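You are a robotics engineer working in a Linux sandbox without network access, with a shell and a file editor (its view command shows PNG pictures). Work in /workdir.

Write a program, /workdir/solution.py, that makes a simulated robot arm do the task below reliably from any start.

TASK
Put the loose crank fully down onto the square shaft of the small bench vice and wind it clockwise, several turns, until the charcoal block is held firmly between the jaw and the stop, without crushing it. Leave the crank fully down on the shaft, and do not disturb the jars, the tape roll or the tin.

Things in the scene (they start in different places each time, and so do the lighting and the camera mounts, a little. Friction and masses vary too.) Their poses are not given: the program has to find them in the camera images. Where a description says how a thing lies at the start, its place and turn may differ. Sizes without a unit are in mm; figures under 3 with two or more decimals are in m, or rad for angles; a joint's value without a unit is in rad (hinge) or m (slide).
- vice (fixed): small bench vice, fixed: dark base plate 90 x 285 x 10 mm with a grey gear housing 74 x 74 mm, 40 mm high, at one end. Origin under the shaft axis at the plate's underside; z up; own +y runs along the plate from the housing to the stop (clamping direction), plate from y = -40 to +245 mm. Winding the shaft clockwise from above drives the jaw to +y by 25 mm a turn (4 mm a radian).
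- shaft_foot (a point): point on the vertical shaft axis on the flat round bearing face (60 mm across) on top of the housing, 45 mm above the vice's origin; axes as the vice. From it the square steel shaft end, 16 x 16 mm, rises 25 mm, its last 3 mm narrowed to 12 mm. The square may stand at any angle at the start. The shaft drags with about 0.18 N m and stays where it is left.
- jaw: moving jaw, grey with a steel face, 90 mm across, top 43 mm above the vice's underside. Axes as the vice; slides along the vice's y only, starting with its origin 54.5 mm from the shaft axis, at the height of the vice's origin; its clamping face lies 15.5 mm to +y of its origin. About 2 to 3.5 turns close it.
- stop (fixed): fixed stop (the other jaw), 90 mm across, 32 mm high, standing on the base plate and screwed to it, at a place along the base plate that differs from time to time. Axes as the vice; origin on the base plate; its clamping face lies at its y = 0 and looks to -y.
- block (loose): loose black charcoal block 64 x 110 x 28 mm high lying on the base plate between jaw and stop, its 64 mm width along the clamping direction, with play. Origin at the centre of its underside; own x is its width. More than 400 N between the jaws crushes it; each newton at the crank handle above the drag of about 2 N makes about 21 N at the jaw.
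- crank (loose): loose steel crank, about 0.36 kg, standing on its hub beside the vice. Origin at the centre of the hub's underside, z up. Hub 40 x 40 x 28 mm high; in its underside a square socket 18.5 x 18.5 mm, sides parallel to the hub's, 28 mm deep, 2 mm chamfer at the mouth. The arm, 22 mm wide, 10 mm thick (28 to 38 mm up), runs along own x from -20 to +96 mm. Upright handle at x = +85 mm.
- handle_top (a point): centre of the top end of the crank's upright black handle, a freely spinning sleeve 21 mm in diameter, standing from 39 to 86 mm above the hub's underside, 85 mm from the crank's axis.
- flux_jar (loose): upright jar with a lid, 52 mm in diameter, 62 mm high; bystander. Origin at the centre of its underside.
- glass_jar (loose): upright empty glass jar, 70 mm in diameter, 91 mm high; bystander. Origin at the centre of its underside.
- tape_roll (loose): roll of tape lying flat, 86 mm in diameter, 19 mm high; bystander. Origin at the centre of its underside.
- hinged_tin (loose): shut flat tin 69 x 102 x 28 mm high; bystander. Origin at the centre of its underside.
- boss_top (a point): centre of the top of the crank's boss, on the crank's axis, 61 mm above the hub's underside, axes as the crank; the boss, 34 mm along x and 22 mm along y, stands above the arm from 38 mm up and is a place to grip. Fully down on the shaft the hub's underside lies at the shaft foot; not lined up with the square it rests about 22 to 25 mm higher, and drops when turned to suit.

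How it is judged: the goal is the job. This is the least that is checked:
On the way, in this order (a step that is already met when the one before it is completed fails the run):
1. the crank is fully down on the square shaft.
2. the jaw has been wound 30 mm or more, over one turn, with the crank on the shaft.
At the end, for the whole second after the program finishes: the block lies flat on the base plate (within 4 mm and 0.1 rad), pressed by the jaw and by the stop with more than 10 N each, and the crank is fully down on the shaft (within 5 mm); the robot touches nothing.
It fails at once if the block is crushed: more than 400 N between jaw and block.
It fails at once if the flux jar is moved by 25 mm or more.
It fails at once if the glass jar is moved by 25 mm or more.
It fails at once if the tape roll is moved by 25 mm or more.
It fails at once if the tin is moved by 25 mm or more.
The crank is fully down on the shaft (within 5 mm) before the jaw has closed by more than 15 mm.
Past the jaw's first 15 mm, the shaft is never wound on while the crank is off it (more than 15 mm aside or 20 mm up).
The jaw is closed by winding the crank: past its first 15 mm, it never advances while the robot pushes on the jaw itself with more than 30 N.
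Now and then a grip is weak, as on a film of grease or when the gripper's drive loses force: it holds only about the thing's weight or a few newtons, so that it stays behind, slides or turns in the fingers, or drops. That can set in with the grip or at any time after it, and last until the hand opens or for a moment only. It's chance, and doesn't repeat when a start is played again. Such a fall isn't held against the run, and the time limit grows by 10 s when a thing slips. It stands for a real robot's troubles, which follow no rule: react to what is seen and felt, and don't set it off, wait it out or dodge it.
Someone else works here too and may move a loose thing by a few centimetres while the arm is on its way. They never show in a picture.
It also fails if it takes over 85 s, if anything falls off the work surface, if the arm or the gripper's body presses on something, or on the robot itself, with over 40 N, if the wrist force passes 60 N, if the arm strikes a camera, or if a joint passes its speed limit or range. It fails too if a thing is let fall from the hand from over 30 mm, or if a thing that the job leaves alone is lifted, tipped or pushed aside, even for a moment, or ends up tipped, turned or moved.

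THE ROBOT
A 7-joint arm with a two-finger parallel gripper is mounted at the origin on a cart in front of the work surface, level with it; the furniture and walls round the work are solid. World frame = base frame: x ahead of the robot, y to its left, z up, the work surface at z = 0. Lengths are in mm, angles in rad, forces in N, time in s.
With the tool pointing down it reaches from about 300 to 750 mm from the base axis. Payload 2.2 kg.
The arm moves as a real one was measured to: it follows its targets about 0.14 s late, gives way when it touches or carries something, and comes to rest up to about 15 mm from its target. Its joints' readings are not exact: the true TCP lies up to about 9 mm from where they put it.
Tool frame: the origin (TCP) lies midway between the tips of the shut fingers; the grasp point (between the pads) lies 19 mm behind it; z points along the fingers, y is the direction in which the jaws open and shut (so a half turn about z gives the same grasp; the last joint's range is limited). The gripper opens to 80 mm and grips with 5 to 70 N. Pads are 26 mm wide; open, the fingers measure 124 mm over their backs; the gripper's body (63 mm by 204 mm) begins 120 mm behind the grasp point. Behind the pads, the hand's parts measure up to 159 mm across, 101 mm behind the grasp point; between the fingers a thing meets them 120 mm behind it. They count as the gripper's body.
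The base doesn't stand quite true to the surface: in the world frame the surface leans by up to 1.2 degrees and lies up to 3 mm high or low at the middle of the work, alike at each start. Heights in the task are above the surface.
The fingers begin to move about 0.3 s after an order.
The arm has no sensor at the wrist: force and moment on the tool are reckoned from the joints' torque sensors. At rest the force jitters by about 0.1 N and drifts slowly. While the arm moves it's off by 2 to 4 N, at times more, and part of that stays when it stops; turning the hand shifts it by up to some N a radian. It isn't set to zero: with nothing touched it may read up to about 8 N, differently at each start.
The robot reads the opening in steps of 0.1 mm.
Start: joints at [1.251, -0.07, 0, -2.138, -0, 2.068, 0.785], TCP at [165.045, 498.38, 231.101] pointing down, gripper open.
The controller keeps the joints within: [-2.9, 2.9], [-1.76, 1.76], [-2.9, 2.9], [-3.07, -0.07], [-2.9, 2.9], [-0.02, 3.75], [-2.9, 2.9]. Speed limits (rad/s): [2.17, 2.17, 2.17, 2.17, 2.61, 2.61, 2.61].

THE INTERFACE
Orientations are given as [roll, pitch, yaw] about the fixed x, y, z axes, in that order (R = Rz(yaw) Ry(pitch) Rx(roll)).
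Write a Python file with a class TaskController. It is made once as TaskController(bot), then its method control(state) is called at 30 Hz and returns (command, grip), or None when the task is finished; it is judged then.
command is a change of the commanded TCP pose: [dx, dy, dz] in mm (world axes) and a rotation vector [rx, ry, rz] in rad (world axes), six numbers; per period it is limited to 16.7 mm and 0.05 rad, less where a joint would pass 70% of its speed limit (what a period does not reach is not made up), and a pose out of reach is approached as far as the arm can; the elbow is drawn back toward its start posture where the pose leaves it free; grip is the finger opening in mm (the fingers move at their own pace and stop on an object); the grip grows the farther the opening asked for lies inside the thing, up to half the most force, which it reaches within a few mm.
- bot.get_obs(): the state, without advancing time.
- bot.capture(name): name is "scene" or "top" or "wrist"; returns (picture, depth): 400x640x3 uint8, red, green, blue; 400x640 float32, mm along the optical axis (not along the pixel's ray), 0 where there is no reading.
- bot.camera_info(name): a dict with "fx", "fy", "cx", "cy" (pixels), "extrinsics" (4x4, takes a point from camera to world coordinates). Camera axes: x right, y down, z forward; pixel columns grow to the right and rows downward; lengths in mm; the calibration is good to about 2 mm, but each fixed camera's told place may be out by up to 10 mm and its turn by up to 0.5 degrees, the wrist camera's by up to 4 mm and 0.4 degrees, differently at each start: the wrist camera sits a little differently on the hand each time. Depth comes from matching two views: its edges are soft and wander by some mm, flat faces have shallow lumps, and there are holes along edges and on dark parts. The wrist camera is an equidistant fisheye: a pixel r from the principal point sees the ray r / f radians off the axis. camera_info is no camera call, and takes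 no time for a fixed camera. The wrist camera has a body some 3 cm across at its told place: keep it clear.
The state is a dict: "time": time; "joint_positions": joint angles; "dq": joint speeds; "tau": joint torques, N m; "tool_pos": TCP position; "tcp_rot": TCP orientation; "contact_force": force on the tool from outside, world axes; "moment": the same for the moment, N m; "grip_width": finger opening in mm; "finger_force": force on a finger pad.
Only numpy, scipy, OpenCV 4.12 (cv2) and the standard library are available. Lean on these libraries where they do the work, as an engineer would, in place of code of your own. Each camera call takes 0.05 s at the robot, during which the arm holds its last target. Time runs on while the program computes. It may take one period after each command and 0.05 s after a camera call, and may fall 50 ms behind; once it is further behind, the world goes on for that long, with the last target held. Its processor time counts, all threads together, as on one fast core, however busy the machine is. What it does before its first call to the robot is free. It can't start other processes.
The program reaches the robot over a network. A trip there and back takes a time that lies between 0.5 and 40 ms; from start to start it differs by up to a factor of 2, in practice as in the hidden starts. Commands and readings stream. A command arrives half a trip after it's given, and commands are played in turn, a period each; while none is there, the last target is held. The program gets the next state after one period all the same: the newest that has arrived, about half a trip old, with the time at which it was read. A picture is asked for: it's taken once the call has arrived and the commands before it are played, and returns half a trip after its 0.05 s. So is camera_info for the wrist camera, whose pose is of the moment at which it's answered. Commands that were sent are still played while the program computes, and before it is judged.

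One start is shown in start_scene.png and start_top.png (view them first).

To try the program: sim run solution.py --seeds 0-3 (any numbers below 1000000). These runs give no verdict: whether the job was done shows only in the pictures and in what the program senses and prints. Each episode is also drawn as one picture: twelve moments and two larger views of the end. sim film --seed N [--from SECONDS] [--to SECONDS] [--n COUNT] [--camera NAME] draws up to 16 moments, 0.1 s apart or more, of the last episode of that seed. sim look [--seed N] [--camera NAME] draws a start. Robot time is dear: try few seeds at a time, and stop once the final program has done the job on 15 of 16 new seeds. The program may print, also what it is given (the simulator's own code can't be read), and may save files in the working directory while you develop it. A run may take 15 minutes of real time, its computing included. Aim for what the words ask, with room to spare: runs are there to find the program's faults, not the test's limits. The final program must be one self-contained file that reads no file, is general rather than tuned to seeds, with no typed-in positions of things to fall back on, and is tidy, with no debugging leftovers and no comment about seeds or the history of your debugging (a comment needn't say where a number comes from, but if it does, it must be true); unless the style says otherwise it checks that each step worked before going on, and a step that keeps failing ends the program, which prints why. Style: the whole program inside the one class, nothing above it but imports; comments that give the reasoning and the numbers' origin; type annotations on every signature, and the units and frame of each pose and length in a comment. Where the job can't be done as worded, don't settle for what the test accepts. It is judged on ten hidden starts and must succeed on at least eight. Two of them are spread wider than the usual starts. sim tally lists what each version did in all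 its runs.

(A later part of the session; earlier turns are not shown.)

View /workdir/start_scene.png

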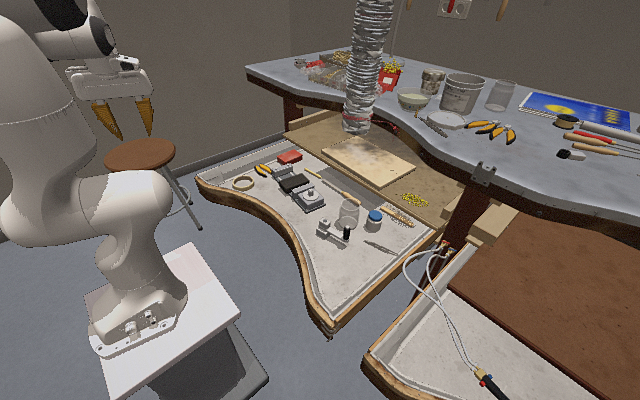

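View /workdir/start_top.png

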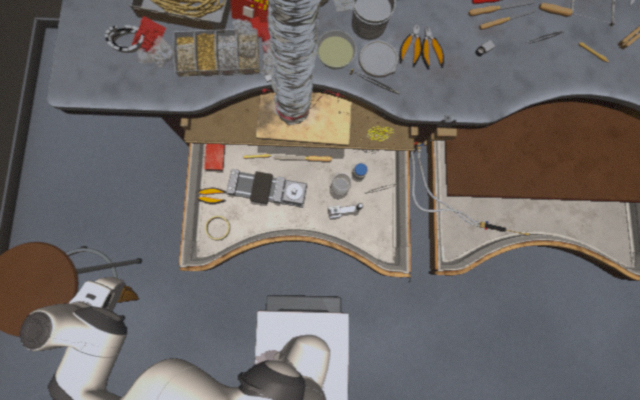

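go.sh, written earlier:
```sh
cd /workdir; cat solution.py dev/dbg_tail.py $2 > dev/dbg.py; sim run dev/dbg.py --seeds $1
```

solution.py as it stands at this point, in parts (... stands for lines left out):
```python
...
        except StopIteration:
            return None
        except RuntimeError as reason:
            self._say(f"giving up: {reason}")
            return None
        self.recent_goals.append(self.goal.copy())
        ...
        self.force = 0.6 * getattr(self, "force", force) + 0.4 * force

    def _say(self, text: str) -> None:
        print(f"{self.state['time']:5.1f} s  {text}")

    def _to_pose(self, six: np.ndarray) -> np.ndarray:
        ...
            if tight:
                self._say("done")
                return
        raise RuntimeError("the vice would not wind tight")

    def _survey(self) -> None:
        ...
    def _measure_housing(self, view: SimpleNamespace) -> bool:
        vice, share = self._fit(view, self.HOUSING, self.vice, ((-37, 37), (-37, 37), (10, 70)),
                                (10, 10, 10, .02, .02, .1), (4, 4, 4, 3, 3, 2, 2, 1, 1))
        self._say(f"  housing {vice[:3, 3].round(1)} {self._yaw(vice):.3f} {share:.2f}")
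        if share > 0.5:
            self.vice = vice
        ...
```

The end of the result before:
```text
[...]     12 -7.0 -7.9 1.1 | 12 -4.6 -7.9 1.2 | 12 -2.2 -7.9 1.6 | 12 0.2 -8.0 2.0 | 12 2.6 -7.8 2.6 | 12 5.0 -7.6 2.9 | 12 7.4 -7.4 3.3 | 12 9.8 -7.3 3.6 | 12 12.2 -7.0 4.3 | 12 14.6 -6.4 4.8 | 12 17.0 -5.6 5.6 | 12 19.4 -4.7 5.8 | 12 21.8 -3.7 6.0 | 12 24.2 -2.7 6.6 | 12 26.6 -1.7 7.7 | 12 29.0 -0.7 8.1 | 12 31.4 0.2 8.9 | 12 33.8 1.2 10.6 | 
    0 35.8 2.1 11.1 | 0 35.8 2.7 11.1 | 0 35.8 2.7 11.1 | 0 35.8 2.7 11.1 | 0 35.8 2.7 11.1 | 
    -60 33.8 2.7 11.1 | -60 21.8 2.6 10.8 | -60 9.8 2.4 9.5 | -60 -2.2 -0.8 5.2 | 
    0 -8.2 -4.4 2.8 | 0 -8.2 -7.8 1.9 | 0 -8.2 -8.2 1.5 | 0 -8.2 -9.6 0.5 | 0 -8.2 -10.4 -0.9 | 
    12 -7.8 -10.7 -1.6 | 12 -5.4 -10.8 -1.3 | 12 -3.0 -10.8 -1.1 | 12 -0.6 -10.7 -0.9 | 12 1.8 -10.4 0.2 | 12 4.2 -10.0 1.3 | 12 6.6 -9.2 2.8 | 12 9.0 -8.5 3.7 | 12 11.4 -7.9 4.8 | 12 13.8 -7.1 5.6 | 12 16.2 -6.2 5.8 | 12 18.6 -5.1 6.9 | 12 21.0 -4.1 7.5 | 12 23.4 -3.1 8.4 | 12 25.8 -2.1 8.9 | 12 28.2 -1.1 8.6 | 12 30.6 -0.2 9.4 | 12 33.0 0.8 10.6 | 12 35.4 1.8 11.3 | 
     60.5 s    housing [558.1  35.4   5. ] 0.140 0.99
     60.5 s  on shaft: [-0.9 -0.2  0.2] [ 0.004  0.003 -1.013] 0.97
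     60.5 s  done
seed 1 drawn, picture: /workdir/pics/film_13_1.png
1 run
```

```bash
cd /workdir; cp solution.py dev/v1.py; cat > solution.py <<'E'
from collections import Counter, deque
from types import SimpleNamespace
from typing import Any, Callable, Generator, Optional

import cv2
import numpy as np
from scipy.spatial.transform import Rotation


class TaskController:
    """Puts the crank on the vice's shaft and winds until the block is clamped.

    The top camera gives rough places. The wrist camera refines them by fitting the known shapes
    to its depth picture. The crank is carried by its boss and pressed onto the square by feel;
    then the hand takes the freely spinning handle and circles without turning until the force
    at the handle shows that the block is held. After each step the crank is looked at again,
    and what is seen decides the next step.

    Units: mm, rad, N, s. A "pose" is a 4x4 matrix from a thing's own frame to the world, unless
    its comment says otherwise. A "six" is a TCP pose in the world as [x, y, z, tilt about x,
    tilt about y, yaw], no tilt meaning fingers down; its yaw is unwrapped so that a straight
    line between two sixes never takes the last joint through its end stop.
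    """

    Steps = Generator[None, None, Any]  # a piece of the job; yields once per control period
    DT = 1 / 30  # s

    # Shapes as upright prisms, mm in the thing's own frame: (kind, centre x, centre y, half x,
    # half y, bottom, top). Sizes are the task's, but for the thickness of the jaw (27) and the
    # stop (25), which were read off depth pictures. HOUSING has a round stand-in for the shaft.
    CRANK = (("box", 0, 0, 20, 20, 0, 28), ("box", 38, 0, 58, 11, 28, 38),
             ("box", 0, 0, 17, 11, 38, 61), ("round", 85, 0, 10.5, 10.5, 39, 86))
    HOUSING = (("box", 0, 0, 45, 40, 0, 10), ("box", 0, 0, 37, 37, 10, 40),
               ("round", 0, 0, 30, 30, 40, 45), ("round", 0, 0, 8.5, 8.5, 45, 69))
    JAW = (("box", 0, 56.5, 45, 13.5, 0, 43),)  # vice frame, not yet wound
    SHAFT = (("round", 0, 0, 30, 30, -5, 0), ("box", 0, 0, 8, 8, 0, 22), ("box", 0, 0, 6, 6, 22, 25))
    STOP = (("box", 0, 12.5, 45, 12.5, 10, 42),)  # origin below its face, at the vice's underside
    CRANK_EXTENT = ((-20, 96), (-20, 20), (0, 86))  # mm, x, y and z range in the crank's frame

    FOOT = 45.0  # mm, shaft foot above the vice's origin
    RADIUS = 85.0  # mm, handle from the crank's axis
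    LEAD = 4.0  # mm of jaw travel a radian
    CLAMP_PUSH = 10.0  # N at the handle: (10 - 2) * 21 = 170 N at the jaw, under half of crushing
    CARRY = 100.0  # mm, hub above the surface in transit: clears the tallest bystander (91)
    HOVER = 44.0  # mm, hub above the shaft foot at the start of pressing: 19 above the tip
    LEAN = 0.2  # rad the hand leans back while winding, to keep the wrist from the duct
    FINGERS_DOWN = np.diag([1.0, -1.0, -1.0, 1.0])  # turns an upright frame into a tool frame

    # Height map of the tray: cell size and corner in mm (world x, y), and number of cells.
    CELL = 4.0
    MAP_CORNER = np.array([240.0, -480.0])
    MAP_SHAPE = (140, 240)

    def __init__(self, bot: Any) -> None:
        cv2.setNumThreads(1)
        self.bot = bot
        self.rays = {}  # per camera, each pixel's ray in the camera frame, scaled to z = 1
        self.vice_template = self._template(self.HOUSING + self.JAW, np.eye(4), 9)
        # A dropped crank may rest on the hub's front edge and the arm's end, 76 on and 28 up.
        tipped = self._pose((20, 0, 0), (0, np.arctan2(28, 76), 0)) @ self._pose((-20, 0, 0))
        self.crank_templates = [self._template(self.CRANK, rest, 7) for rest in (np.eye(4), tipped)]

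        state = bot.get_obs()
        self.force = np.array(state["contact_force"], float)  # N, world, smoothed
        self._read(state)
        # Wrist camera poses in the tool frame: as told, and as corrected once the crank is held.
        self.told_mount = np.linalg.inv(self.tool) @ np.array(bot.camera_info("wrist")["extrinsics"])
        self.mount = self.told_mount.copy()

        self.goal = self.here.copy()  # six the job asks for
        self.recent_goals = deque([self.here.copy()] * 2)
        self.expected = self.here.copy()  # six where an arm that is only late would be
        self.bias = np.zeros(6)  # added to the goal to make up for friction and load
        self.servo = np.ones(6)  # 0 on the axes where the arm is to give way
        self.sent = self.tool.copy()  # pose that the commands so far add up to
        self.opening = 80.0  # mm

        self.vice = np.eye(4)  # pose
        self.crank = np.eye(4)  # pose
        self.spot = np.eye(4)  # pose, upright, where the crank last stood on the tray
        self.held = np.eye(4)  # the gripped crank in the tool frame
        self.square = None  # rad, the shaft's square about the vice's z; None if unknown
        self.front = np.inf  # mm, world x of the nearest tall furniture behind the vice
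        self.travel = 0.0  # mm the jaw has moved along the vice's y
        self.full_travel = 0.0  # mm of jaw travel at which the block is clamped
        self.rest_force = np.zeros(3)  # N, world, reading with the handle not yet touched
        self.job = self._job()

    def control(self, state: dict) -> Optional[tuple[np.ndarray, float]]:
        self._read(state)
        try:
            next(self.job)
        except StopIteration:
            return None
        except RuntimeError as reason:
            self._say(f"giving up: {reason}")
            return None
        return self._command(), self.opening

    def _read(self, state: dict) -> None:
        self.state = state
        turn = Rotation.from_euler("xyz", state["tcp_rot"]).as_rotvec()
        self.tool = self._pose(state["tool_pos"], turn)  # pose of the TCP
        self.here = self._to_six(self.tool)
        self.force = 0.6 * self.force + 0.4 * np.asarray(state["contact_force"])

    def _say(self, text: str) -> None:
        print(f"{self.state['time']:5.1f} s  {text}")

    # ------------------------------------------------------------------ the job

    def _job(self) -> Steps:
        self._survey()
        place, clamped, tries = "loose", False, Counter()
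        while not (place == "down" and clamped):
            tries[place] += 1
            if place == "down":
                if tries[place] > 5:
                    raise RuntimeError("the vice would not wind tight")
                clamped = (yield from self._grip_handle()) and (yield from self._wind())
                on_shaft = True
            else:
                if tries[place] > 4:
                    raise RuntimeError(f"the {place} crank would not go down on the shaft")
                on_shaft = yield from (self._fetch() if place == "loose" else self._reseat())
                if not on_shaft:
                    yield from self._put_down()
            place = (yield from self._inspect_crank()) if on_shaft else None
            if place is None:
                place = yield from self._search()
                if place == "down":
                    place = (yield from self._inspect_crank()) or "perched"
            # A stall counts only if the jaw is also seen to have reached the block.
            clamped = clamped and self.full_travel - self.travel < 3
        self._say("done: the block is clamped and the crank is down on the shaft")

    def _survey(self) -> None:
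        """Finds the vice, the crank and the furniture roughly, while the arm is still aside."""
        view = self._look("top")
        heights, floor = self._height_map(view)
        self.vice = self._match(heights, floor, self.vice_template, np.isfinite(heights))
        if self.vice is None:
            raise RuntimeError("the top camera does not see the vice")
        self.crank = self._match(heights, floor, self.crank_templates[0], self._distances(self.vice) > 60)
        if self.crank is None:
            raise RuntimeError("the top camera does not see the crank")
        points = self._cloud(view, 2)  # mm, world; the hand's body is never below z = 170 there
        tall = points[(points[:, 2] > 170) & (points[:, 0] > self.vice[0, 3] + 60) & (abs(points[:, 1]) < 350)]
        if len(tall) > 5:
            self.front = float(np.sort(tall[:, 0])[5])  # skips a few stray points

    def _inspect_vice(self) -> Steps:
        """Measures the bare shaft and the stop, with the camera nearly straight above the shaft."""
        yield from self._rise(self.vice[2, 3] + 120)
        for offset in ((-65, 20, 125), (-50, 45, 140)):  # mm, world, TCP from the vice's origin
            yield from self._move(np.r_[self.vice[:3, 3] + offset, 0, 0, 0.2], 380)
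            yield from self._settle(6)
            view = self._look("wrist")
            guess = self._match(*self._height_map(view), self.vice_template, self._distances(self.vice) < 30)
            if (guess is not None and self._measure_housing(view, guess)
                    and self._measure_square(view) and self._measure_stop(view)):
                self._say(f"shaft at {self.vice[:2, 3].round()}, {self.full_travel:.1f} mm to close")
                return
        raise RuntimeError("the wrist camera cannot make out the shaft and the stop")

    def _fetch(self) -> Steps:
        """Takes the crank from the tray to the shaft; true if it went fully down."""
        if self.square is None:
            yield from self._inspect_vice()
        if not (yield from self._grip_boss()):
            return False
        self.spot = self._pose((*self.crank[:2, 3], self.crank[2, 3] - 20 * self._tilt(self.crank)),
                               (0, 0, self._yaw(self.crank)))
        # Try the grip 15 mm up, from where a fall does no harm.
        yield from self._rise(self.goal[2] + 15, 80)
        yield from self._settle(4, 0.6)
        if not self._measure_held(self._look("wrist")):
            return False
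        # The pads centre the boss, so what is left sideways is the error of the camera's mount.
        self.mount[1, 3] -= self.held[1, 3]
        self.held[1, 3] = 0.0

        turn = min((self.square + k * np.pi / 2 for k in range(4)), key=self._effort)
        lifted = self.goal.copy()
        lifted[2] = max(lifted[2], self.vice[2, 3] + self.CARRY + self.held[2, 3])
        for goal in (lifted, self._on_shaft(self.CARRY - self.FOOT, turn)):
            if not (yield from self._move(goal, 220, self._empty)):
                self.crank = self.tool @ self.held
                self._say("the crank slipped out of the fingers")
                return False
        yield from self._settle(4, 0.8)
        # Crank and housing in one picture: the errors of arm and camera mount drop out.
        view = self._look("wrist")
        if not (self._measure_held(view) and self._measure_housing(self._below(view), self.vice)):
            return False
        yield from self._move(self._on_shaft(self.HOVER, turn), 60)
        return (yield from self._press(turn))

    def _effort(self, turn: float) -> float:
        """Cost, in rad of turning, of putting the crank on at this turn about the vice's z."""
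        six = self._on_shaft(0, turn)
        # Corners of the gripper's body and the camera's front, mm in the tool frame.
        outline = [(x, y, -150) for x in (-32, 32) for y in (-102, 102)] + [(92, -13, -185)]
        crowding = self._apply(self._to_pose(six), outline)[:, 0].max() - (self.front - 30)  # mm
        return (abs(six[5] - self.goal[5]) + 0.5 * abs(np.pi - six[5]) + 0.1 * max(crowding, 0)
                + 100 * (abs(self._last_joint(six)) > 2.05))  # leaves room for the search twists

    def _on_shaft(self, height: float, turn: float) -> np.ndarray:
        """Six that holds the hub this many mm over the shaft foot, turned about the vice's z."""
        crank = self.vice @ self._pose((0, 0, self.FOOT + height), (0, 0, turn))
        return self._to_six(crank @ np.linalg.inv(self.held))

    def _over_boss(self, height: float) -> np.ndarray:
        """Six with the TCP this many mm up the crank's axis and the fingers across the boss."""
        # 4 mm toward the handle is nearer the centre of mass, with the pads still on the boss.
        options = [self._to_six(self.crank @ self._pose((4, 0, height), (0, 0, turn)) @ self.FINGERS_DOWN)
                   for turn in (0, np.pi)]
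        costs = [abs(six[5] - self.goal[5]) + 10 * (abs(self._last_joint(six)) > 2.5) for six in options]
        return options[int(np.argmin(costs))]

    def _grip_boss(self) -> Steps:
        """Closes in on the boss, looking again on the way, as the crank may be moved meanwhile."""
        # Heights are mm above the hub's underside: 115 clears the handle (86), 74 the boss (61),
        # and at 35 the pads cover boss and arm while the tips stay off the hub (28).
        yield from self._rise(max(self.crank[2, 3], self.vice[2, 3]) + 112)
        yield from self._move(self._over_boss(115))
        for _ in range(4):
            yield from self._settle(5, 0.8)
            if not self._find_crank(self._look("wrist"), 130):
                return False
            goal = self._over_boss(74)
            if np.linalg.norm((goal - self._to_six(self._to_pose(self.goal) @ self._pose((0, 0, 41))))[:2]) > 20 \
                    or np.linalg.norm((goal - self.goal)[3:]) > 0.3:
                yield from self._move(self._over_boss(115), 200)
                continue
            self.opening = 46.0  # mm; no wider than needed, as a jar or the rim may be close
            yield from self._move(goal, 130)
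            yield from self._settle(3, 0.7)
            if self._find_crank(self._look("wrist"), 60):
                change = self._over_boss(74) - goal
                if np.linalg.norm(change[:3]) < 6 and np.linalg.norm(change[3:]) < 0.15:
                    break
            self._say("the crank is not where it was")
            self.opening = 80.0
            yield from self._rise(self.goal[2] + 41)
        else:
            return False
        if not (yield from self._lower(self._over_boss(35), 70, 12)):
            self._say("the fingers met something on the way to the boss")
            return False
        yield from self._settle(2, 0.6)
        gripped = yield from self._close()
        self.held = np.linalg.inv(self.tool) @ self.crank
        return gripped

    def _press(self, turn: float) -> Steps:
        """Lowers the held crank onto the square by feel, and lets go if it is fully down.

        The descent is slow and steady, so that the servo has taken out the joints' friction by
        the time the socket meets the tip. `turn` is the crank's yaw about the vice's z.
        """
        self.square = None  # the crank may turn the shaft from here on
        rest = self.force[2]
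        aim = self._hub()[2]  # mm above the shaft foot
        heights = deque(maxlen=6)
        twists = deque(turn + np.array([-0.15, 0.3, -0.7, 0.7]))  # the socket has 0.17 of play each way
        blocked, seated = 0.0, False
        self.servo[2] = 0
        for _ in range(round(10 / self.DT)):
            self.crank = self.tool @ self.held
            heights.append(self._hub()[2])
            load = self.force[2] - rest
            seated = heights[-1] < 2.5 and load > 6 and not self._empty()
            if seated or self._empty() or not twists or blocked > 6 or heights[-1] < -4:
                break
            aim -= np.clip(5 * (13 - load), -20, 25) * self.DT  # settles at a push of 13 N
            engaged = heights[-1] < 19  # out of line it would rest 22 to 25 mm up
            if engaged:
                self.servo[:2] = 0
            if load > 6 and heights[0] - heights[-1] < 1.5:
                blocked += self.DT
                if engaged:
                    turn -= 0.5 * np.cos(6 * blocked) * self.DT  # rocking frees a wedged socket
                else:
                    turn += np.clip(twists[0] - turn, -0.02, 0.02)
                    if abs(twists[0] - turn) < 1e-6:
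                        twists.popleft()
            self.goal = self._on_shaft(aim, turn)
            yield
        self._say(f"pressed the hub to {heights[-1]:.1f} mm above the foot, held up for {blocked:.1f} s")
        if seated:
            self.goal[2] += 4  # takes the push off before letting go
            yield from self._open(50)
        self._resume()
        return seated

    def _hub(self) -> np.ndarray:
        """Where the held crank's origin is: mm from the shaft foot, in the vice's axes."""
        return (np.linalg.inv(self.vice) @ self.tool @ self.held)[:3, 3] - (0, 0, self.FOOT)

    def _reseat(self) -> Steps:
        """Works a crank down that sits on the shaft, but too high."""
        if not (yield from self._grip_boss()):
            return False
        self.held[1, 3] = 0.0  # the pads centre the boss
        turn = self._yaw(np.linalg.inv(self.vice) @ self.crank)
        yield from self._move(self._on_shaft(self._hub()[2] + 2, turn), 40)
        yield from self._settle(2, 0.5)
        return (yield from self._press(turn))

    def _put_down(self) -> Steps:
        """Empties the hand; a crank still in it is first stood back on its place on the tray."""
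        if not self._empty():
            down = self._to_six(self.spot @ np.linalg.inv(self.held))
            if np.linalg.norm((down - self.goal)[:2]) > 40:
                yield from self._rise(self.vice[2, 3] + self.CARRY + self.held[2, 3], 150)
                yield from self._move(np.r_[down[:2], self.goal[2], down[3:]], 220, self._empty)
            if not self._empty():
                self.crank = self.spot.copy()
                if self.goal[2] > down[2] + 45:
                    yield from self._lower(down + (0, 0, 35, 0, 0, 0), 130, 8)
                yield from self._lower(down - (0, 0, 20, 0, 0, 0), 45, 8)
        yield from self._open(max(self.opening, 46))

    def _search(self) -> Steps:
        """Looks for the crank from high up, first over where it was last; returns its place."""
        self.opening = 80.0
        yield from self._rise(self.vice[2, 3] + 140)
        yaw = self.goal[5]
        above_last = self.crank[:2, 3] - 50 * np.array([np.cos(yaw), np.sin(yaw)])  # mm, world
        views = [(above_last, yaw, 170), (self.vice[:2, 3] - (70, 130), 0.2, 240),
                 (self.vice[:2, 3] - (180, 80), 0.2, 240)]  # TCP x and y, yaw, height
        for (x, y), yaw, height in views:
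            yield from self._move(np.r_[min(x, self.front - 140), y, self.vice[2, 3] + height, 0, 0, yaw])
            yield from self._settle(6, 0.8)
            view = self._look("wrist")
            place = self._place_on_shaft(view)
            if place is not None:
                return place
            if self._find_crank(view, 150 if height < 200 else np.inf):
                self._say(f"found the crank at {self.crank[:3, 3].round()}, tilted by {self._tilt(self.crank):.2f}")
                return "loose"
        raise RuntimeError("the crank is nowhere to be seen in a pose in which it can be gripped")

    def _leaning(self, position: np.ndarray) -> np.ndarray:
        """Six for winding at this TCP position (mm, world): the camera is on the robot's side."""
        return np.r_[position, 0, -self.LEAN, np.pi]

    def _inspect_crank(self) -> Steps:
        """Backs off and looks at crank and jaw with the hand set as for winding; returns the place."""
        foot = self._apply(self.vice, (0, 0, self.FOOT))  # mm, world
        yield from self._rise(foot[2] + 108)  # the handle's top is at 86
        self.opening = 80.0
        lookout = self._leaning(foot + (15, 0, 120))
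        if abs(self.goal[5] - np.pi) > 0.3 and lookout[0] > self.front - 130:
            # The gripper's body sweeps 107 mm round the TCP: turn well short of the furniture.
            yield from self._move(np.r_[self.front - 140, lookout[1:]])
        yield from self._move(lookout, 250)
        yield from self._settle(5, 0.8)
        view = self._look("wrist")
        if not self._measure_housing(self._below(view), self.vice):
            return None
        jaw, share = self._fit(view, self.JAW, self.vice @ self._pose((0, self.travel, 0)),
                               ((-45, 45), (38, 66), (25, 43)), (2, 8, 2, 0.001, 0.001, 0.01))
        if share > 0.5:
            self.travel = (np.linalg.inv(self.vice) @ jaw)[1, 3]
        self._say(f"the jaw has travelled {self.travel:.1f} of {self.full_travel:.1f} mm ({share:.2f})")
        return self._place_on_shaft(view)

    def _grip_handle(self) -> Steps:
        # Heights are mm above the hub's underside; at 52 the tips stay 14 above the crank's arm.
        self.opening = 50.0
        yield from self._move(self._leaning(self._apply(self.crank, (self.RADIUS, 0, 104))), 220)
        yield from self._settle(5, 0.5)
        # The pads' middle lies 19 mm behind the tips, so the lean sets the tips farther out.
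        grip = self._apply(self.crank, (self.RADIUS, 0, 52)) + (19 * np.sin(self.LEAN), 0, 0)
        if (yield from self._lower(self._leaning(grip), 90, 12)):
            yield from self._settle(2, 0.6)
            self.rest_force = self.force.copy()
            if (yield from self._close()):
                return True
        self._say("missed the handle")
        yield from self._open(50)
        return False

    def _wind(self) -> Steps:
        """Circles clockwise with the handle, then lets go; true if the jaw was felt to clamp.

        The hand keeps its orientation, so the force reading's offset stays put. The crank guides
        the TCP: the circle's centre is learnt from where the TCP goes, and the command yields to
        forces across the path.
        """
        axes = self.vice[:3, :3]
        angle = self._yaw(np.linalg.inv(self.vice) @ self.crank)  # rad about the vice's z, falling
        centre = self.here[:3] - self.RADIUS * axes @ (np.cos(angle), np.sin(angle), 0)  # mm, world
        first_centre = centre.copy()
        aim, speed, push = angle, 0.0, 0.0  # rad, mm/s and N, all along the circle
        recent = deque(maxlen=round(4 / self.DT))
        stalled_at = None  # rad
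        self.servo[:3] = 0
        while True:
            x, y, z = (self.here[:3] - centre) @ axes
            step = self._wrap(angle - np.arctan2(y, x))
            angle -= step
            recent.append(angle)
            outward = axes @ (np.cos(angle), np.sin(angle), 0)
            backward = axes @ (-np.sin(angle), np.cos(angle), 0)
            force = self.force - self.rest_force
            push += 0.4 * (force @ backward - push)
            self.trace = (angle, (angle - aim) * 85, push, force @ outward, force[2], np.hypot(x, y) - 85, z, *(centre - first_centre)[:2])
            centre += 1.2 * max(step, 0) * (np.hypot(x, y) - self.RADIUS) * outward
            self.bias[:3] += self.DT * (1.5 * (force @ outward) * outward + (0, 0, 1.5 * force[2] - 3 * z))

            # The pads are 26 mm wide: a centre that has moved by 10 means a handle near their edge.
            if self._empty() or np.linalg.norm(centre - first_centre) > 10 or abs(z) > 8:
                self._say("the handle slipped")
                stalled_at = None
                break
            if stalled_at is None:
                self.travel += self.LEAD * step
                if push > self.CLAMP_PUSH:
                    self._say(f"clamped with {push:.1f} N at the handle after {self.travel:.1f} mm")
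                    stalled_at, speed = angle, 0.0
                    aim = max(aim, angle - 20 / self.RADIUS)
                    recent.clear()
                elif len(recent) == recent.maxlen and recent[0] - angle < 0.05:
                    self._say("the handle does not move on")
                    break
                else:
                    # Slow for the last 2 mm of travel and under load, as the arm stops late.
                    wanted = min(40 * (self.full_travel - self.travel - 2), 115 - 30 * (push - 6))
                    speed = min(np.clip(wanted, 28, 115), speed + 200 * self.DT)
            elif push < 4 or angle - stalled_at > 4 / self.RADIUS or len(recent) > 2 / self.DT:
                break
            else:
                speed = -20.0  # eases off, so that the screw does not spring back past its drag
            aim = max(aim - speed / self.RADIUS * self.DT, angle - 50 / self.RADIUS)
            self.goal[:3] = centre + self.RADIUS * axes @ (np.cos(aim), np.sin(aim), 0)
            yield
        if stalled_at is None:
            self._resume()
        else:
            # Opening slowly lets the rest of the load go gently and cannot pull the handle back.
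            for self.opening in np.linspace(14, 26, 36):
                yield
        yield from self._open(50)
        self._resume()
        return stalled_at is not None

    # ------------------------------------------------------------------ motion

    def _command(self) -> np.ndarray:
        """Change of the commanded pose (mm and rad, world) that makes the arm follow the goal.

        Left alone, the joints' friction stops the arm some 5 mm short. Its lateness, measured as
        two periods and a first-order lag, is no error, and is modelled in `expected`.
        """
        self.recent_goals.append(self.goal.copy())
        advance = 0.3 * (self.recent_goals.popleft() - self.expected)
        self.expected += advance
        error = self.expected - self.here
        fine = np.repeat([0.8, 0.004], 3)  # mm and rad; the tanh term hurries through the friction
        most = np.repeat([22.0, 0.06], 3)  # mm and rad; bounds the force against an obstacle
        rate = 3.5 * error + 6 * fine * np.tanh(error / fine)
        rate /= 1 + (np.linalg.norm(advance[:3]) / self.DT / 60) ** 2  # no wind-up above 60 mm/s
        self.bias = np.clip(self.bias + self.servo * rate * self.DT, -most, most)
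        target = self._to_pose(self.goal + self.bias + 0.7 * self.servo * error.clip(-most / 2, most / 2))

        shift = target[:3, 3] - self.sent[:3, 3]
        turn = Rotation.from_matrix(target[:3, :3] @ self.sent[:3, :3].T).as_rotvec()
        shift *= 16.5 / max(np.linalg.norm(shift), 16.5)  # just inside the limits per period
        turn *= 0.0495 / max(np.linalg.norm(turn), 0.0495)
        self.sent[:3, 3] += shift
        self.sent[:3, :3] = Rotation.from_rotvec(turn).as_matrix() @ self.sent[:3, :3]
        return np.r_[shift, turn]

    def _resume(self) -> None:
        """Takes up position control from where the TCP is, with any push taken off."""
        self.servo[:] = 1
        self.bias[:3] = (self.goal + self.bias - self.here)[:3].clip(-6, 6)
        self.goal[:3] = self.expected[:3] = self.here[:3]
        self.recent_goals = deque([self.goal.copy()] * 2)

    def _move(self, goal: np.ndarray, speed: float = 330, until: Optional[Callable[[], bool]] = None) -> Steps:
        """Goes straight to a six at up to `speed` mm/s; false if `until` cut the move short."""
        start, span = self.goal.copy(), goal - self.goal
        # 1.3 and 1.5 rad/s keep under the limits on the tool's turn and the last joint's speed.
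        cruise = max(np.linalg.norm(span[:3]) / speed, np.linalg.norm(span[3:]) / 1.3,
                     abs(self._last_joint(goal) - self._last_joint(start)) / 1.5, self.DT)
        ramp = np.hanning(round(min(0.45, 0.2 + speed / 1000, 0.2 + cruise) / self.DT) + 2)[1:-1]
        progress = np.cumsum(np.convolve(np.ones(int(np.ceil(cruise / self.DT))), ramp))
        for part in progress / progress[-1]:
            self.goal = start + part * span
            yield
            if until is not None and until():
                return False
        return True

    def _settle(self, within: float, longest: float = 1.2) -> Steps:
        """Waits up to `longest` s for the TCP to be still and `within` so many mm of the goal."""
        last = self.here
        for _ in range(round(longest / self.DT)):
            yield
            error, step, last = self.goal - self.here, self.here - last, self.here
            if (np.linalg.norm(error[:3]) < within and np.linalg.norm(error[3:]) < 0.012 * within
                    and np.linalg.norm(step[:3]) < 0.15 and np.linalg.norm(step[3:]) < 0.001):
                return

    def _rise(self, height: float, speed: float = 200) -> Steps:
        """Lifts the TCP to at least this world z, in mm."""
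        if self.goal[2] < height:
            yield from self._move(np.r_[self.goal[:2], height, self.goal[3:]], speed)

    def _lower(self, goal: np.ndarray, speed: float, limit: float) -> Steps:
        """Moves to a six below; stops and returns false if pushed up by over `limit` N."""
        rest = self.force[2]

        def touching() -> bool:
            return self.force[2] - rest > limit

        free = yield from self._move(goal, speed, touching)
        if not free:
            self._resume()
        return free

    def _open(self, opening: float) -> Steps:
        """Orders this opening, in mm, and waits until the fingers are clear of the crank."""
        self.opening = opening
        for _ in range(round(1.5 / self.DT)):
            yield
            if self.state["grip_width"] > 36:
                return
        raise RuntimeError("the fingers do not open")

    def _close(self) -> Steps:
        """Shuts the fingers with the arm giving way; true if they stop on the boss or handle."""
        self.opening = 0.0
        self.servo[:] = 0
        widths = deque(maxlen=5)
        for _ in range(round(1.5 / self.DT)):
            yield
            widths.append(self.state["grip_width"])
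            if widths[-1] < 36 and len(widths) == 5 and widths[0] - widths[-1] < 0.3:
                break
        self.servo[:] = 1
        return not self._empty()

    def _empty(self) -> bool:
        """The pads give, so the boss reads 20 mm and the handle 18; far from that is no grip."""
        return not 15.5 < self.state["grip_width"] < 26

    # ------------------------------------------------------------------ measuring

    def _measure_housing(self, view: SimpleNamespace, guess: np.ndarray) -> bool:
        vice, share = self._fit(view, self.HOUSING, guess, ((-37, 37), (-37, 37), (10, 70)),
                                (10, 10, 10, 0.02, 0.02, 0.1), (5, 5, 4, 4, 3, 3, 2, 2, 1, 1))
        self._dbg(f"housing {vice[:3, 3].round(1)} {self._yaw(vice):.3f} {share:.2f}")
        if share > 0.75:
            self.vice = vice
        return share > 0.75

    def _measure_square(self, view: SimpleNamespace) -> bool:
        """Finds the square's angle from its depth outline, and then from its colour edges."""
        points = self._apply(np.linalg.inv(self.vice), self._cloud(view))  # mm, vice frame
        top = points[(np.hypot(points[:, 0], points[:, 1]) < 16) & (abs(points[:, 2] - 65) < 8)]
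        if len(top) < 80:
            return False
        spots = top[:, 0] + 1j * top[:, 1]
        angle = np.angle(-np.sum((spots - spots.mean()) ** 4)) / 4  # the corners lead the fourth moment
        shaft, share = self._fit(view, self.SHAFT, self.vice @ self._pose((0, 0, self.FOOT), (0, 0, angle)),
                                 ((-22, 22), (-22, 22), (0, 25)), (2, 2, 2, 0.001, 0.001, 1), (2, 2, 2, 1, 1, 1))

        # The tip seen square on, mm in the shaft's frame; its edges vote, the strongest capped.
        x, y = np.meshgrid(*[np.linspace(-9, 9, 61)] * 2)
        tip = self._apply(np.linalg.inv(view.pose) @ shaft, np.c_[x.ravel(), y.ravel(), np.full(x.size, 23.5)])
        pixels = self._project(view, tip).reshape(*x.shape, 2).astype(np.float32)
        patch = cv2.remap(np.log(view.picture.mean(2, dtype=np.float32) + 5), pixels, None, cv2.INTER_CUBIC)
        along_y, along_x = np.gradient(cv2.GaussianBlur(patch, (0, 0), 1.3))
        edges = (along_x + 1j * along_y)[3:-3, 3:-3]
        votes = np.minimum(abs(edges), np.percentile(abs(edges), 80)) ** 2 * np.exp(4j * np.angle(edges))
        twist = 0.0
        for _ in range(4):
            twist = np.angle(np.sum(votes * np.exp(1.5 * np.cos(np.angle(votes) - 4 * twist)))) / 4
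        # Colour is the sharper of the two, but less sure in shadow, so it is not given full say.
        self.square = self._yaw(np.linalg.inv(self.vice) @ shaft) + 0.7 * np.clip(twist, -0.12, 0.12)
        self._dbg(f"square {self.square:.3f} twist {twist:.3f} {share:.2f}")
        return share > 0.8

    def _measure_stop(self, view: SimpleNamespace) -> bool:
        """Finds the stop, the last thing of its height along the plate, and so the way to wind."""
        points = self._apply(np.linalg.inv(self.vice), self._cloud(view, 2))  # mm, vice frame
        tops = points[(abs(points[:, 0]) < 35) & (abs(points[:, 2] - 42) < 5) & (abs(points[:, 1] - 200) < 52), 1]
        if len(tops) < 50:
            return False
        guess = self.vice @ self._pose((0, np.percentile(tops, 99.5) - 24, 0))
        stop, share = self._fit(view, self.STOP, guess, ((-45, 45), (0, 25), (10, 42)), (3, 10, 3, 0.001, 0.001, 0.02))
        self.full_travel = (np.linalg.inv(self.vice) @ stop)[1, 3] - 70 - 64  # jaw's face at 70, block 64 wide
        self._dbg(f"stop {share:.2f}")
        return share > 0.6

    def _find_crank(self, view: SimpleNamespace, reach: float) -> bool:
        """Updates the crank's pose, seeking it within `reach` mm of where it was last."""
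        heights, floor = self._height_map(view)
        near = (self._distances(self.crank) < reach) & (self._distances(self.vice) > 45)
        best, best_share = None, 0.8
        for template in [None] + self.crank_templates:
            guess = self.crank if template is None else self._match(heights, floor, template, near)
            if guess is not None:
                crank, share = self._fit(view, self.CRANK, guess, self.CRANK_EXTENT, (10, 10, 10, 0.1, 0.1, 0.2))
                self._dbg(f"crank {crank[:3, 3].round(1)} {self._yaw(crank):.3f} {self._tilt(crank):.2f} {share:.2f}")
                if share > best_share:
                    best, best_share = crank, share
            if best_share > 0.92:
                break
        if best is not None:
            self.crank = best
        return best is not None

    def _measure_held(self, view: SimpleNamespace) -> bool:
        """Updates the crank's pose in the hand; false if it has slid or swung between the pads."""
        tool = view.pose @ np.linalg.inv(self.mount)
        best, best_share = None, 0.75
        for swing in (0, 0.2, 0.4, 0.6):  # rad about the pads' middle, 50 mm up the crank
            guess = tool @ self.held @ self._pose((4, 0, 50), (0, swing, 0)) @ self._pose((-4, 0, -50))
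            crank, share = self._fit(view, self.CRANK, guess, self.CRANK_EXTENT, (10, 6, 10, 0.01, 0.3, 0.05),
                                     (5, 5, 4, 3, 3, 2, 2, 1, 1))
            self._dbg(f"held {(np.linalg.inv(tool) @ crank)[:3, 3].round(1)} {share:.2f}")
            if share > best_share:
                best, best_share = crank, share
            if best_share > 0.9:
                break
        if best is None or self._empty():
            self.crank = tool @ self.held
            self._say("the crank is not in the hand as it was gripped")
            return False
        change = np.linalg.inv(tool @ self.held) @ best
        self.crank, self.held = best, np.linalg.inv(tool) @ best
        swung = abs(np.arcsin(change[2, 0]))
        self._dbg(f"   swung {swung:.3f} slid {change[2, 3]:.1f}")
        if swung > 0.1 or abs(change[2, 3]) > 5:
            self._say(f"the crank has swung {swung:.2f} rad and slid {-change[2, 3]:.0f} mm in the fingers")
            return False
        return True

    def _place_on_shaft(self, view: SimpleNamespace) -> Optional[str]:
        """Returns "down" or "perched" and updates the pose if the crank is seen on the shaft."""
        points = self._apply(np.linalg.inv(self.vice), self._cloud(view, 2))  # mm, vice frame
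        reach = np.hypot(points[:, 0], points[:, 1])
        # Between boss and handle only the arm is this high: its top is at 83 when fully down.
        arm = points[(reach > 32) & (reach < 70) & (points[:, 2] > 74) & (points[:, 2] < 115)]
        boss = points[(reach < 12) & (points[:, 2] > 95), 2]
        if len(arm) < 20 or len(boss) < 10:
            return None
        x, y, _ = np.median(arm, 0)
        guess = self.vice @ self._pose((0, 0, np.median(boss) - 61), (0, 0, np.arctan2(y, x)))
        crank, share = self._fit(view, self.CRANK, guess, self.CRANK_EXTENT, (8, 8, 10, 0.15, 0.15, 0.2),
                                 (5, 5, 4, 3, 3, 2, 2, 1, 1))
        hub = (np.linalg.inv(self.vice) @ crank)[:3, 3] - (0, 0, self.FOOT)  # mm from the shaft foot
        self._dbg(f"on shaft {hub.round(1)} {self._yaw(np.linalg.inv(self.vice) @ crank):.3f} {self._tilt(crank):.2f} {share:.2f}")
        if share < 0.75 or np.hypot(hub[0], hub[1]) > 15:
            return None
        self.crank = crank
        self._say(f"the crank is on the shaft, {hub[2]:.1f} mm above the foot")
        return "down" if hub[2] < 3.5 else "perched"

    # ------------------------------------------------------------------ vision

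    def _look(self, name: str) -> SimpleNamespace:
        """Takes a picture. `good` marks the depth pixels to use, `pose` is the camera's."""
        picture, depth = self.bot.capture(name)
        info = self.bot.camera_info(name)
        if name not in self.rays:
            row, column = np.indices(depth.shape)
            x, y = (column - info["cx"]) / info["fx"], (row - info["cy"]) / info["fy"]
            if name == "wrist":
                angle = np.hypot(x, y) + 1e-9
                x, y = x * np.tan(angle) / angle, y * np.tan(angle) / angle
            self.rays[name] = np.dstack([x, y, np.ones_like(x)]).astype(np.float32)
        good, pose = depth > 0, np.array(info["extrinsics"], float)
        if name == "wrist":
            pose = pose @ np.linalg.inv(self.told_mount) @ self.mount
            # The fingers are orange, and their tips lie about 200 mm from the camera.
            red, blue = picture[..., 0].astype(int), picture[..., 2].astype(int)
            fingers = ((red > 2 * blue + 10) & (depth < 215)).astype(np.uint8)
            fingers = cv2.morphologyEx(fingers, cv2.MORPH_OPEN, np.ones((3, 3), np.uint8))
            good &= cv2.dilate(fingers, np.ones((9, 9), np.uint8)) == 0
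        return SimpleNamespace(name=name, picture=picture, depth=depth, good=good, rays=self.rays[name],
                               info=info, pose=pose)

    def _below(self, view: SimpleNamespace) -> SimpleNamespace:
        """The view without what is over 53 mm up the vice's z, so without a crank above it."""
        camera = np.linalg.inv(self.vice) @ view.pose
        higher = view.good & (view.rays @ camera[2, :3] * view.depth + camera[2, 3] > 53)
        clear = cv2.dilate(higher.astype(np.uint8), np.ones((7, 7), np.uint8)) == 0
        return SimpleNamespace(**{**vars(view), "good": view.good & clear})

    def _cloud(self, view: SimpleNamespace, step: int = 1) -> np.ndarray:
        """Points, mm in the world, of every `step`-th row and column."""
        some = np.s_[::step, ::step]
        good = view.good[some]
        return self._apply(view.pose, view.rays[some][good] * view.depth[some][good][:, None])

    @staticmethod
    def _project(view: SimpleNamespace, points: np.ndarray) -> np.ndarray:
        """Fisheye pixels (column, row) of points given in mm in the wrist camera's frame."""
        across = np.hypot(points[:, 0], points[:, 1]) + 1e-9
        scale = np.arctan2(across, points[:, 2]) / across
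        info = view.info
        return points[:, :2] * scale[:, None] * (info["fx"], info["fy"]) + (info["cx"], info["cy"])

    def _height_map(self, view: SimpleNamespace) -> tuple[np.ndarray, np.ndarray]:
        """Mean mm above the tray's floor per cell (nan if unseen), and the floor: world z = (x, y, 1) . floor."""
        points = self._cloud(view, 2 if view.name == "wrist" else 1)
        cells = np.round((points[:, :2] - self.MAP_CORNER) / self.CELL).astype(int)
        keep = ((cells >= 0) & (cells < self.MAP_SHAPE)).all(1) & (points[:, 2] > -40) & (points[:, 2] < 170)
        points, cells = points[keep], np.ravel_multi_index(cells[keep].T, self.MAP_SHAPE)
        low = points[abs(points[:, 2]) < 28][::3]
        if len(low) < 100:
            raise RuntimeError(f"the {view.name} camera does not see the tray")
        terms = np.c_[low[:, :2], np.ones(len(low))]
        floor = np.array([0, 0, np.median(low[:, 2])])
        for band in (10, 6, 4, 3):  # mm
            flat = abs(terms @ floor - low[:, 2]) < band
            floor = np.linalg.lstsq(terms[flat], low[flat, 2], rcond=None)[0]
        above = points[:, 2] - points[:, :2] @ floor[:2] - floor[2]
        sums = (np.bincount(cells, w, np.prod(self.MAP_SHAPE)) for w in (above, np.ones(len(above))))
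        total, count = (cv2.GaussianBlur(s.reshape(self.MAP_SHAPE), (3, 3), 0.6) for s in sums)
        return np.where(count > 0.05, total / np.maximum(count, 0.05), np.nan).astype(np.float32), floor

    def _distances(self, pose: np.ndarray) -> np.ndarray:
        """Level distance in mm from each cell of the height map to the origin of a pose."""
        cells = np.moveaxis(np.indices(self.MAP_SHAPE), 0, -1)
        return np.linalg.norm(self.MAP_CORNER + self.CELL * cells - pose[:2, 3], axis=-1)

    def _template(self, parts: tuple, rest: np.ndarray, pitch: int) -> SimpleNamespace:
        """Heights, every `pitch` mm, of a shape and a strip of floor round it.

        `rest` is the shape's pose in the template's frame, whose z = 0 is the floor.
        """
        x, y = np.mgrid[-70:141, -110:111].astype(np.float32)
        eye = 1e4  # mm up: as good as a parallel view
        rays = np.dstack([x / eye, y / eye, -np.ones_like(x)]) @ rest[:3, :3]
        heights = np.maximum(eye - self._cast(parts, self._apply(np.linalg.inv(rest), (0, 0, eye)), rays), 0)
        use = cv2.distanceTransform((heights == 0).astype(np.uint8), cv2.DIST_L2, 3) < 16
        use &= (x % pitch == 0) & (y % pitch == 0)
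        heights = cv2.GaussianBlur(heights.astype(np.float32), (0, 0), 4)  # as soft as the map
        return SimpleNamespace(points=np.c_[x[use], y[use]], heights=heights[use], rest=rest,
                               middle=heights[(x == 0) & (y == 0)][0])

    def _match(self, heights: np.ndarray, floor: np.ndarray, template: SimpleNamespace,
               allowed: np.ndarray) -> Optional[np.ndarray]:
        """Pose at which a template suits the height map best, over the allowed cells and all yaws."""
        cells = np.argwhere(allowed & (abs(heights - template.middle) < 14))
        if not len(cells):
            return None
        pad = 45  # cells; more than any template reaches
        padded = np.pad(heights, pad, constant_values=np.nan)
        stride = np.array([padded.shape[1], 1])
        angles = np.arange(-np.pi, np.pi, 0.1)
        costs = []
        for angle in angles:
            offsets = np.round(template.points @ self._pose(turn=(0, 0, angle))[:2, :2].T / self.CELL).astype(int)
            miss = abs(padded.ravel()[((cells + pad) @ stride)[:, None] + offsets @ stride] - template.heights)
            # A miss counts up to 20 mm, so that neighbours matter little; an unseen cell counts half.
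            costs.append(np.where(np.isnan(miss), np.float32(10), np.minimum(miss, 20)).mean(1))
        best_angle, best_cell = np.unravel_index(np.argmin(costs), (len(angles), len(cells)))
        spot = self.MAP_CORNER + self.CELL * cells[best_cell]
        on_floor = self._pose((*spot, spot @ floor[:2] + floor[2]), (floor[1], -floor[0], 0))
        return on_floor @ self._pose(turn=(0, 0, angles[best_angle])) @ template.rest

    @staticmethod
    def _cast(parts: tuple, origin: np.ndarray, rays: np.ndarray) -> np.ndarray:
        """Ray lengths from `origin` to a shape, all in the shape's frame; inf for a miss."""
        ox, oy, oz = (float(c) for c in origin)
        dx, dy, dz = (np.where(r == 0, np.float32(1e-9), r) for r in np.moveaxis(rays, -1, 0))
        depth = np.full(dx.shape, np.inf, np.float32)
        for kind, x, y, half_x, half_y, bottom, top in parts:
            spans = [((bottom - oz) / dz, (top - oz) / dz)]
            if kind == "box":
                spans += [((x - half_x - ox) / dx, (x + half_x - ox) / dx),
                          ((y - half_y - oy) / dy, (y + half_y - oy) / dy)]
            else:
                level = dx * dx + dy * dy
                middle = ((x - ox) * dx + (y - oy) * dy) / level
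                half = np.sqrt(np.maximum(middle ** 2 - ((x - ox) ** 2 + (y - oy) ** 2 - half_x ** 2) / level, 0))
                spans.append((middle - half, middle + half))
            enter = np.maximum.reduce([np.minimum(a, b) for a, b in spans])
            leave = np.minimum.reduce([np.maximum(a, b) for a, b in spans])
            depth = np.where((enter < leave) & (enter > 0), np.minimum(depth, enter), depth)
        return depth

    def _fit(self, view: SimpleNamespace, parts: tuple, guess: np.ndarray, extent: tuple, spread: tuple,
             blurs: tuple = (3, 3, 3, 2, 2, 1, 1, 1)) -> tuple[np.ndarray, float]:
        """Refines a shape's pose until its drawn depth agrees with the wrist camera's.

        `extent` is the x, y and z range to look at, mm in the shape's frame; `spread` is how far
        the guess may be out along (mm) and about (rad) the shape's axes. There is one robust
        Gauss-Newton step per entry of `blurs` (pixels). Also returns the share of pixels that agree.
        """
        seen = np.linalg.inv(view.pose) @ guess  # the shape in the camera's frame
        corners = self._project(view, self._apply(seen, np.array(np.meshgrid(*extent)).reshape(3, -1).T))
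        size = view.depth.shape[::-1]
        low, high = (np.clip(edge, 0, size).astype(int) for edge in (corners.min(0) - 12, corners.max(0) + 12))
        if (high - low).min() < 16:
            return guess, 0.0
        window = np.s_[low[1]:high[1], low[0]:high[0]]
        rays, good = view.rays[window], view.good[window]
        weight = good.astype(np.float32)
        depth = view.depth[window] * weight
        # What lies behind the shape's outline is taken from the picture: the farthest thing near by.
        behind = cv2.dilate(cv2.medianBlur(depth, 3), np.ones((9, 9), np.uint8))

        def soften(image: np.ndarray, sigma: float) -> np.ndarray:
            return (cv2.GaussianBlur(image * weight, (0, 0), sigma)
                    / np.maximum(cv2.GaussianBlur(weight, (0, 0), sigma), 1e-3))

        stiffness = np.diag(1 / np.square(spread))
        moved, share = np.zeros(6), 0.0
        for blur in blurs:
            back = np.linalg.inv(seen)
            model = self._cast(parts, back[:3, 3], rays @ seen[:3, :3].astype(np.float32))
            hit = np.isfinite(model)
            if (good & hit).sum() < 200:
                return guess, 0.0
            nearest = cv2.erode(np.where(hit, model, np.float32(1e4)), np.ones((2 * blur + 3,) * 2, np.uint8))
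            use = good & (nearest < 1e4)
            drawn = np.where(hit, model, np.where(behind > 0, behind, nearest + 30).clip(0, 1500))
            drawn = soften(cv2.GaussianBlur(drawn, (0, 0), 1.1), blur)  # the camera's edges are this soft
            error = (soften(depth, blur) - drawn)[use]

            # A moved surface point changes the drawn depth directly and by sliding across the picture.
            slope = np.stack([g[use] for g in np.gradient(drawn)[::-1]], 1)
            points = rays[use] * np.where(hit & (model < nearest + 8), model, nearest)[use][:, None]
            pixels = self._project(view, points)
            pull = np.stack([(slope * (pixels - self._project(view, points + axis))).sum(1) for axis in np.eye(3)], 1)
            pull[:, 2] += hit[use]
            pull = pull @ seen[:3, :3]
            jacobian = np.c_[pull, np.cross(self._apply(back, points), pull)]

            # Depth is good to about 1 mm and 1 pixel; some 50 neighbours share one error.
            variance = (1 + (slope ** 2).sum(1)) * blur ** 2
            trust = 1 / (variance + error ** 2 / 2) / 50
            step = np.linalg.solve(jacobian.T @ (jacobian * trust[:, None]) + stiffness,
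                                   jacobian.T @ (error * trust) - stiffness @ moved)
            moved += step
            seen = seen @ self._pose(step[:3], step[3:])
            share = float(np.mean(error ** 2 < 6 * variance))
        return view.pose @ seen, share

    # ------------------------------------------------------------------ geometry

    @staticmethod
    def _pose(position: Any = (0, 0, 0), turn: Any = (0, 0, 0)) -> np.ndarray:
        """Pose from a position in mm and a rotation vector in rad."""
        pose = np.eye(4)
        pose[:3, :3] = Rotation.from_rotvec(turn).as_matrix()
        pose[:3, 3] = position
        return pose

    @staticmethod
    def _apply(pose: np.ndarray, points: Any) -> np.ndarray:
        return np.asarray(points) @ pose[:3, :3].T + pose[:3, 3]

    @staticmethod
    def _yaw(pose: np.ndarray) -> float:
        return float(np.arctan2(pose[1, 0], pose[0, 0]))

    @staticmethod
    def _tilt(pose: np.ndarray) -> float:
        return float(np.arccos(np.clip(pose[2, 2], -1, 1)))

    @staticmethod
    def _wrap(angle: float) -> float:
        return (angle + np.pi) % (2 * np.pi) - np.pi

    @staticmethod
    def _last_joint(six: np.ndarray) -> float:
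        """Rough angle of the last joint, which is pi / 4 when the yaw equals the TCP's bearing."""
        return float(np.arctan2(six[1], six[0]) + np.pi / 4 - six[5])

    def _to_pose(self, six: np.ndarray) -> np.ndarray:
        return self._pose(six[:3], (six[3], six[4], 0)) @ self._pose(turn=(0, 0, six[5])) @ self.FINGERS_DOWN

    def _to_six(self, pose: np.ndarray) -> np.ndarray:
        upright = pose @ self.FINGERS_DOWN
        tilt = np.cross((0, 0, 1), upright[:3, 2]) / np.sinc(self._tilt(upright) / np.pi)
        middle = np.arctan2(pose[1, 3], pose[0, 3]) + np.pi / 4  # yaw with the last joint at 0
        yaw = middle + self._wrap(self._yaw(self._pose(turn=-tilt) @ pose) - middle)
        return np.r_[pose[:3, 3], tilt[:2], yaw]

    def _dbg(self, text: str) -> None:
        self._say("      " + text)
E
bash dev/go.sh 2-5
```

```text
seed 2: ran (47.28 s, 1.06 s of it while the program computed)
  peaks (forces smoothed over 0.04 s; joint_speed as a share of its limit): {'wrist_N': 10.47, 'joint_speed': 0.5}; upsets: ['crank was moved 19 mm at 3.9 s']
  printed:
      3.1 s        housing [504.5  -6.2   3.4] -0.132 0.95
      3.1 s        square 0.161 twist 0.004 0.99
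      3.1 s        stop 0.95
      3.1 s  shaft at [504.  -6.], 76.4 mm to close
      5.3 s        crank [ 467.9 -226.9    5.3] 0.018 0.02 0.94
      6.5 s        crank [ 467.4 -227.2    4.8] 0.016 0.02 0.92
      6.5 s        crank [ 467.4 -227.2    4.8] 0.016 0.02 0.92
      6.5 s        crank [ 467.4 -227.2    4.8] 0.016 0.02 0.92
      9.8 s        held [-5.5 -1.1 34. ] 0.87
      9.8 s        held [-5.5 -1.1 34. ] 0.87
      9.8 s        held [-5.6 -1.  34. ] 0.87
      9.8 s        held [-5.6 -1.  34. ] 0.87
      9.8 s           swung 0.007 slid 0.2
     12.9 s        held [-5.6  0.2 33.9] 0.88
     12.9 s        held [-5.6  0.2 33.9] 0.88
     12.9 s        held [-5.6  0.2 33.9] 0.88
     12.9 s        held [-5.6  0.3 33.9] 0.88
     12.9 s           swung 0.002 slid 0.1
     12.9 s        housing [504.8  -7.4   3. ] -0.126 0.95
     16.1 s  pressed the hub to 0.5 mm above the foot, held up for 0.0 s
     20.4 s        housing [509.3  -5.5   3.2] -0.135 0.99
     20.4 s  the jaw has travelled -0.4 of 76.4 mm (0.90)
     20.4 s        on shaft [-0.4 -0.5  0.8] 0.177 0.01 0.96
     20.4 s  the crank is on the shaft, 0.8 mm above the foot
     41.5 s  clamped with 10.1 N at the handle after 77.0 mm
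     45.8 s        housing [509.1  -5.9   3. ] -0.131 0.99
     45.8 s  the jaw has travelled 75.9 of 76.4 mm (0.90)
     45.8 s        on shaft [0.1 0.1 0.7] -0.154 0.00 0.95
     45.8 s  the crank is on the shaft, 0.7 mm above the foot
     45.8 s  done: the block is clamped and the crank is down on the shaft
    log 6
seed 3: ran (48.35 s, 0.7 s of it while the program computed)
  peaks (forces smoothed over 0.04 s; joint_speed as a share of its limit): {'wrist_N': 11.19, 'joint_speed': 0.51}; upsets: ['crank was moved 25 mm at 2.3 s']
  printed:
      3.4 s        housing [620.9 -41.2   5.2] 0.017 0.96
      3.4 s        square 0.129 twist -0.040 1.00
      3.4 s        stop 0.96
      3.4 s  shaft at [621. -41.], 68.7 mm to close
      5.6 s        crank [ 458.4 -272.   -16.9] -2.501 0.24 0.32
      5.6 s        crank [ 445.9 -246.9    6.8] -2.579 0.01 0.95
      6.9 s        crank [ 446.3 -248.1    6.9] -2.578 0.02 0.96
      8.3 s        crank [ 446.  -246.4    7.4] -2.577 0.02 0.95
     11.3 s        held [ 4.8 -1.7 34.4] 0.98
     11.3 s           swung 0.006 slid 0.1
     14.4 s        held [ 4.7  0.1 34.5] 0.98
     14.4 s           swung 0.000 slid -0.1
     14.4 s        housing [621.5 -43.8   5.4] 0.029 0.98
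     17.6 s  pressed the hub to 0.6 mm above the foot, held up for 0.0 s
     22.7 s        housing [620.1 -43.9   4.9] 0.022 0.99
     22.7 s  the jaw has travelled -0.3 of 68.7 mm (0.93)
     22.7 s        on shaft [ 1.  -0.3  0.7] -2.999 0.02 0.92
     22.7 s  the crank is on the shaft, 0.7 mm above the foot
     42.3 s  clamped with 10.1 N at the handle after 69.1 mm
     46.9 s        housing [620.4 -43.7   5.1] 0.023 0.99
     46.9 s  the jaw has travelled 68.1 of 68.7 mm (0.91)
     46.9 s        on shaft [0.  0.4 0.5] -1.294 0.01 0.95
     46.9 s  the crank is on the shaft, 0.5 mm above the foot
     46.9 s  done: the block is clamped and the crank is down on the shaft
    log 4
seed 4: ran (45.03 s, 0.68 s of it while the program computed)
  peaks (forces smoothed over 0.04 s; joint_speed as a share of its limit): {'wrist_N': 11.07, 'joint_speed': 0.57}
  printed:
      3.5 s        housing [609.5  24.8   2.1] -0.116 0.94
      3.5 s        square 0.125 twist 0.020 0.99
      3.5 s        stop 0.95
      3.5 s  shaft at [609.  25.], 65.3 mm to close
      5.5 s        crank [525.3 -73.    2.6] -1.569 0.02 0.96
      6.8 s        crank [525.6 -71.2   2.5] -1.563 0.02 0.95
     10.0 s        held [ 4.1 -2.  33.7] 0.98
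     10.0 s           swung 0.011 slid 0.1
     12.2 s        held [ 4.1  0.  33.8] 0.98
     12.2 s           swung 0.001 slid -0.1
     12.2 s        housing [609.   21.9   2.4] -0.119 0.89
     15.5 s  pressed the hub to -0.4 mm above the foot, held up for 0.0 s
     19.5 s        housing [607.6  21.    1.9] -0.120 0.98
     19.5 s  the jaw has travelled -0.7 of 65.3 mm (0.90)
     19.5 s        on shaft [ 0.8 -0.9  0. ] -1.432 0.02 0.91
     19.5 s  the crank is on the shaft, 0.0 mm above the foot
     39.4 s  clamped with 10.1 N at the handle after 67.1 mm
     43.5 s        housing [607.8  21.    2.1] -0.125 0.98
     43.5 s  the jaw has travelled 65.4 of 65.3 mm (0.91)
     43.5 s        on shaft [-0.1  0.2 -0. ] 0.649 0.01 0.96
     43.5 s  the crank is on the shaft, -0.0 mm above the foot
     43.5 s  done: the block is clamped and the crank is down on the shaft
    log 3
seed 5: ran (48.84 s, 0.66 s of it while the program computed)
  peaks (forces smoothed over 0.04 s; joint_speed as a share of its limit): {'wrist_N': 11.96, 'joint_speed': 0.51}
  printed:
      3.3 s        housing [620.8  17.7   3.4] -0.069 0.95
      3.3 s        square 0.142 twist -0.051 0.99
      3.3 s        stop 0.95
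      3.3 s  shaft at [621.  18.], 66.2 mm to close
      6.1 s        crank [ 489.7 -300.9    5.5] 1.828 0.02 0.96
      7.4 s        crank [ 488.3 -301.1    5.4] 1.828 0.02 0.96
     10.6 s        held [ 5.2 -0.7 34.6] 0.97
     10.6 s           swung 0.005 slid 0.2
     14.2 s        held [ 5.3 -0.1 34.6] 0.97
     14.2 s           swung 0.001 slid 0.0
     14.2 s        housing [621.5  15.1   3.1] -0.074 0.97
     17.2 s  pressed the hub to 0.3 mm above the foot, held up for 0.0 s
     22.6 s        housing [614.   16.2   2.3] -0.069 0.98
     22.6 s  the jaw has travelled -0.3 of 66.2 mm (0.91)
     22.6 s        on shaft [ 1.1 -0.5  0.3] -3.004 0.01 0.93
     22.6 s  the crank is on the shaft, 0.3 mm above the foot
     42.8 s  clamped with 10.1 N at the handle after 67.8 mm
     47.4 s        housing [614.5  16.2   2.5] -0.066 0.98
     47.4 s  the jaw has travelled 65.7 of 66.2 mm (0.91)
     47.4 s        on shaft [-0.5  0.4  0.2] -0.969 0.01 0.95
     47.4 s  the crank is on the shaft, 0.2 mm above the foot
     47.4 s  done: the block is clamped and the crank is down on the shaft
    log 5
seed 2 drawn, picture: /workdir/pics/film_17_2.png
seed 3 drawn, picture: /workdir/pics/film_17_3.png
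seed 4 drawn, picture: /workdir/pics/film_17_4.png
seed 5 drawn, picture: /workdir/pics/film_17_5.png
4 run
```

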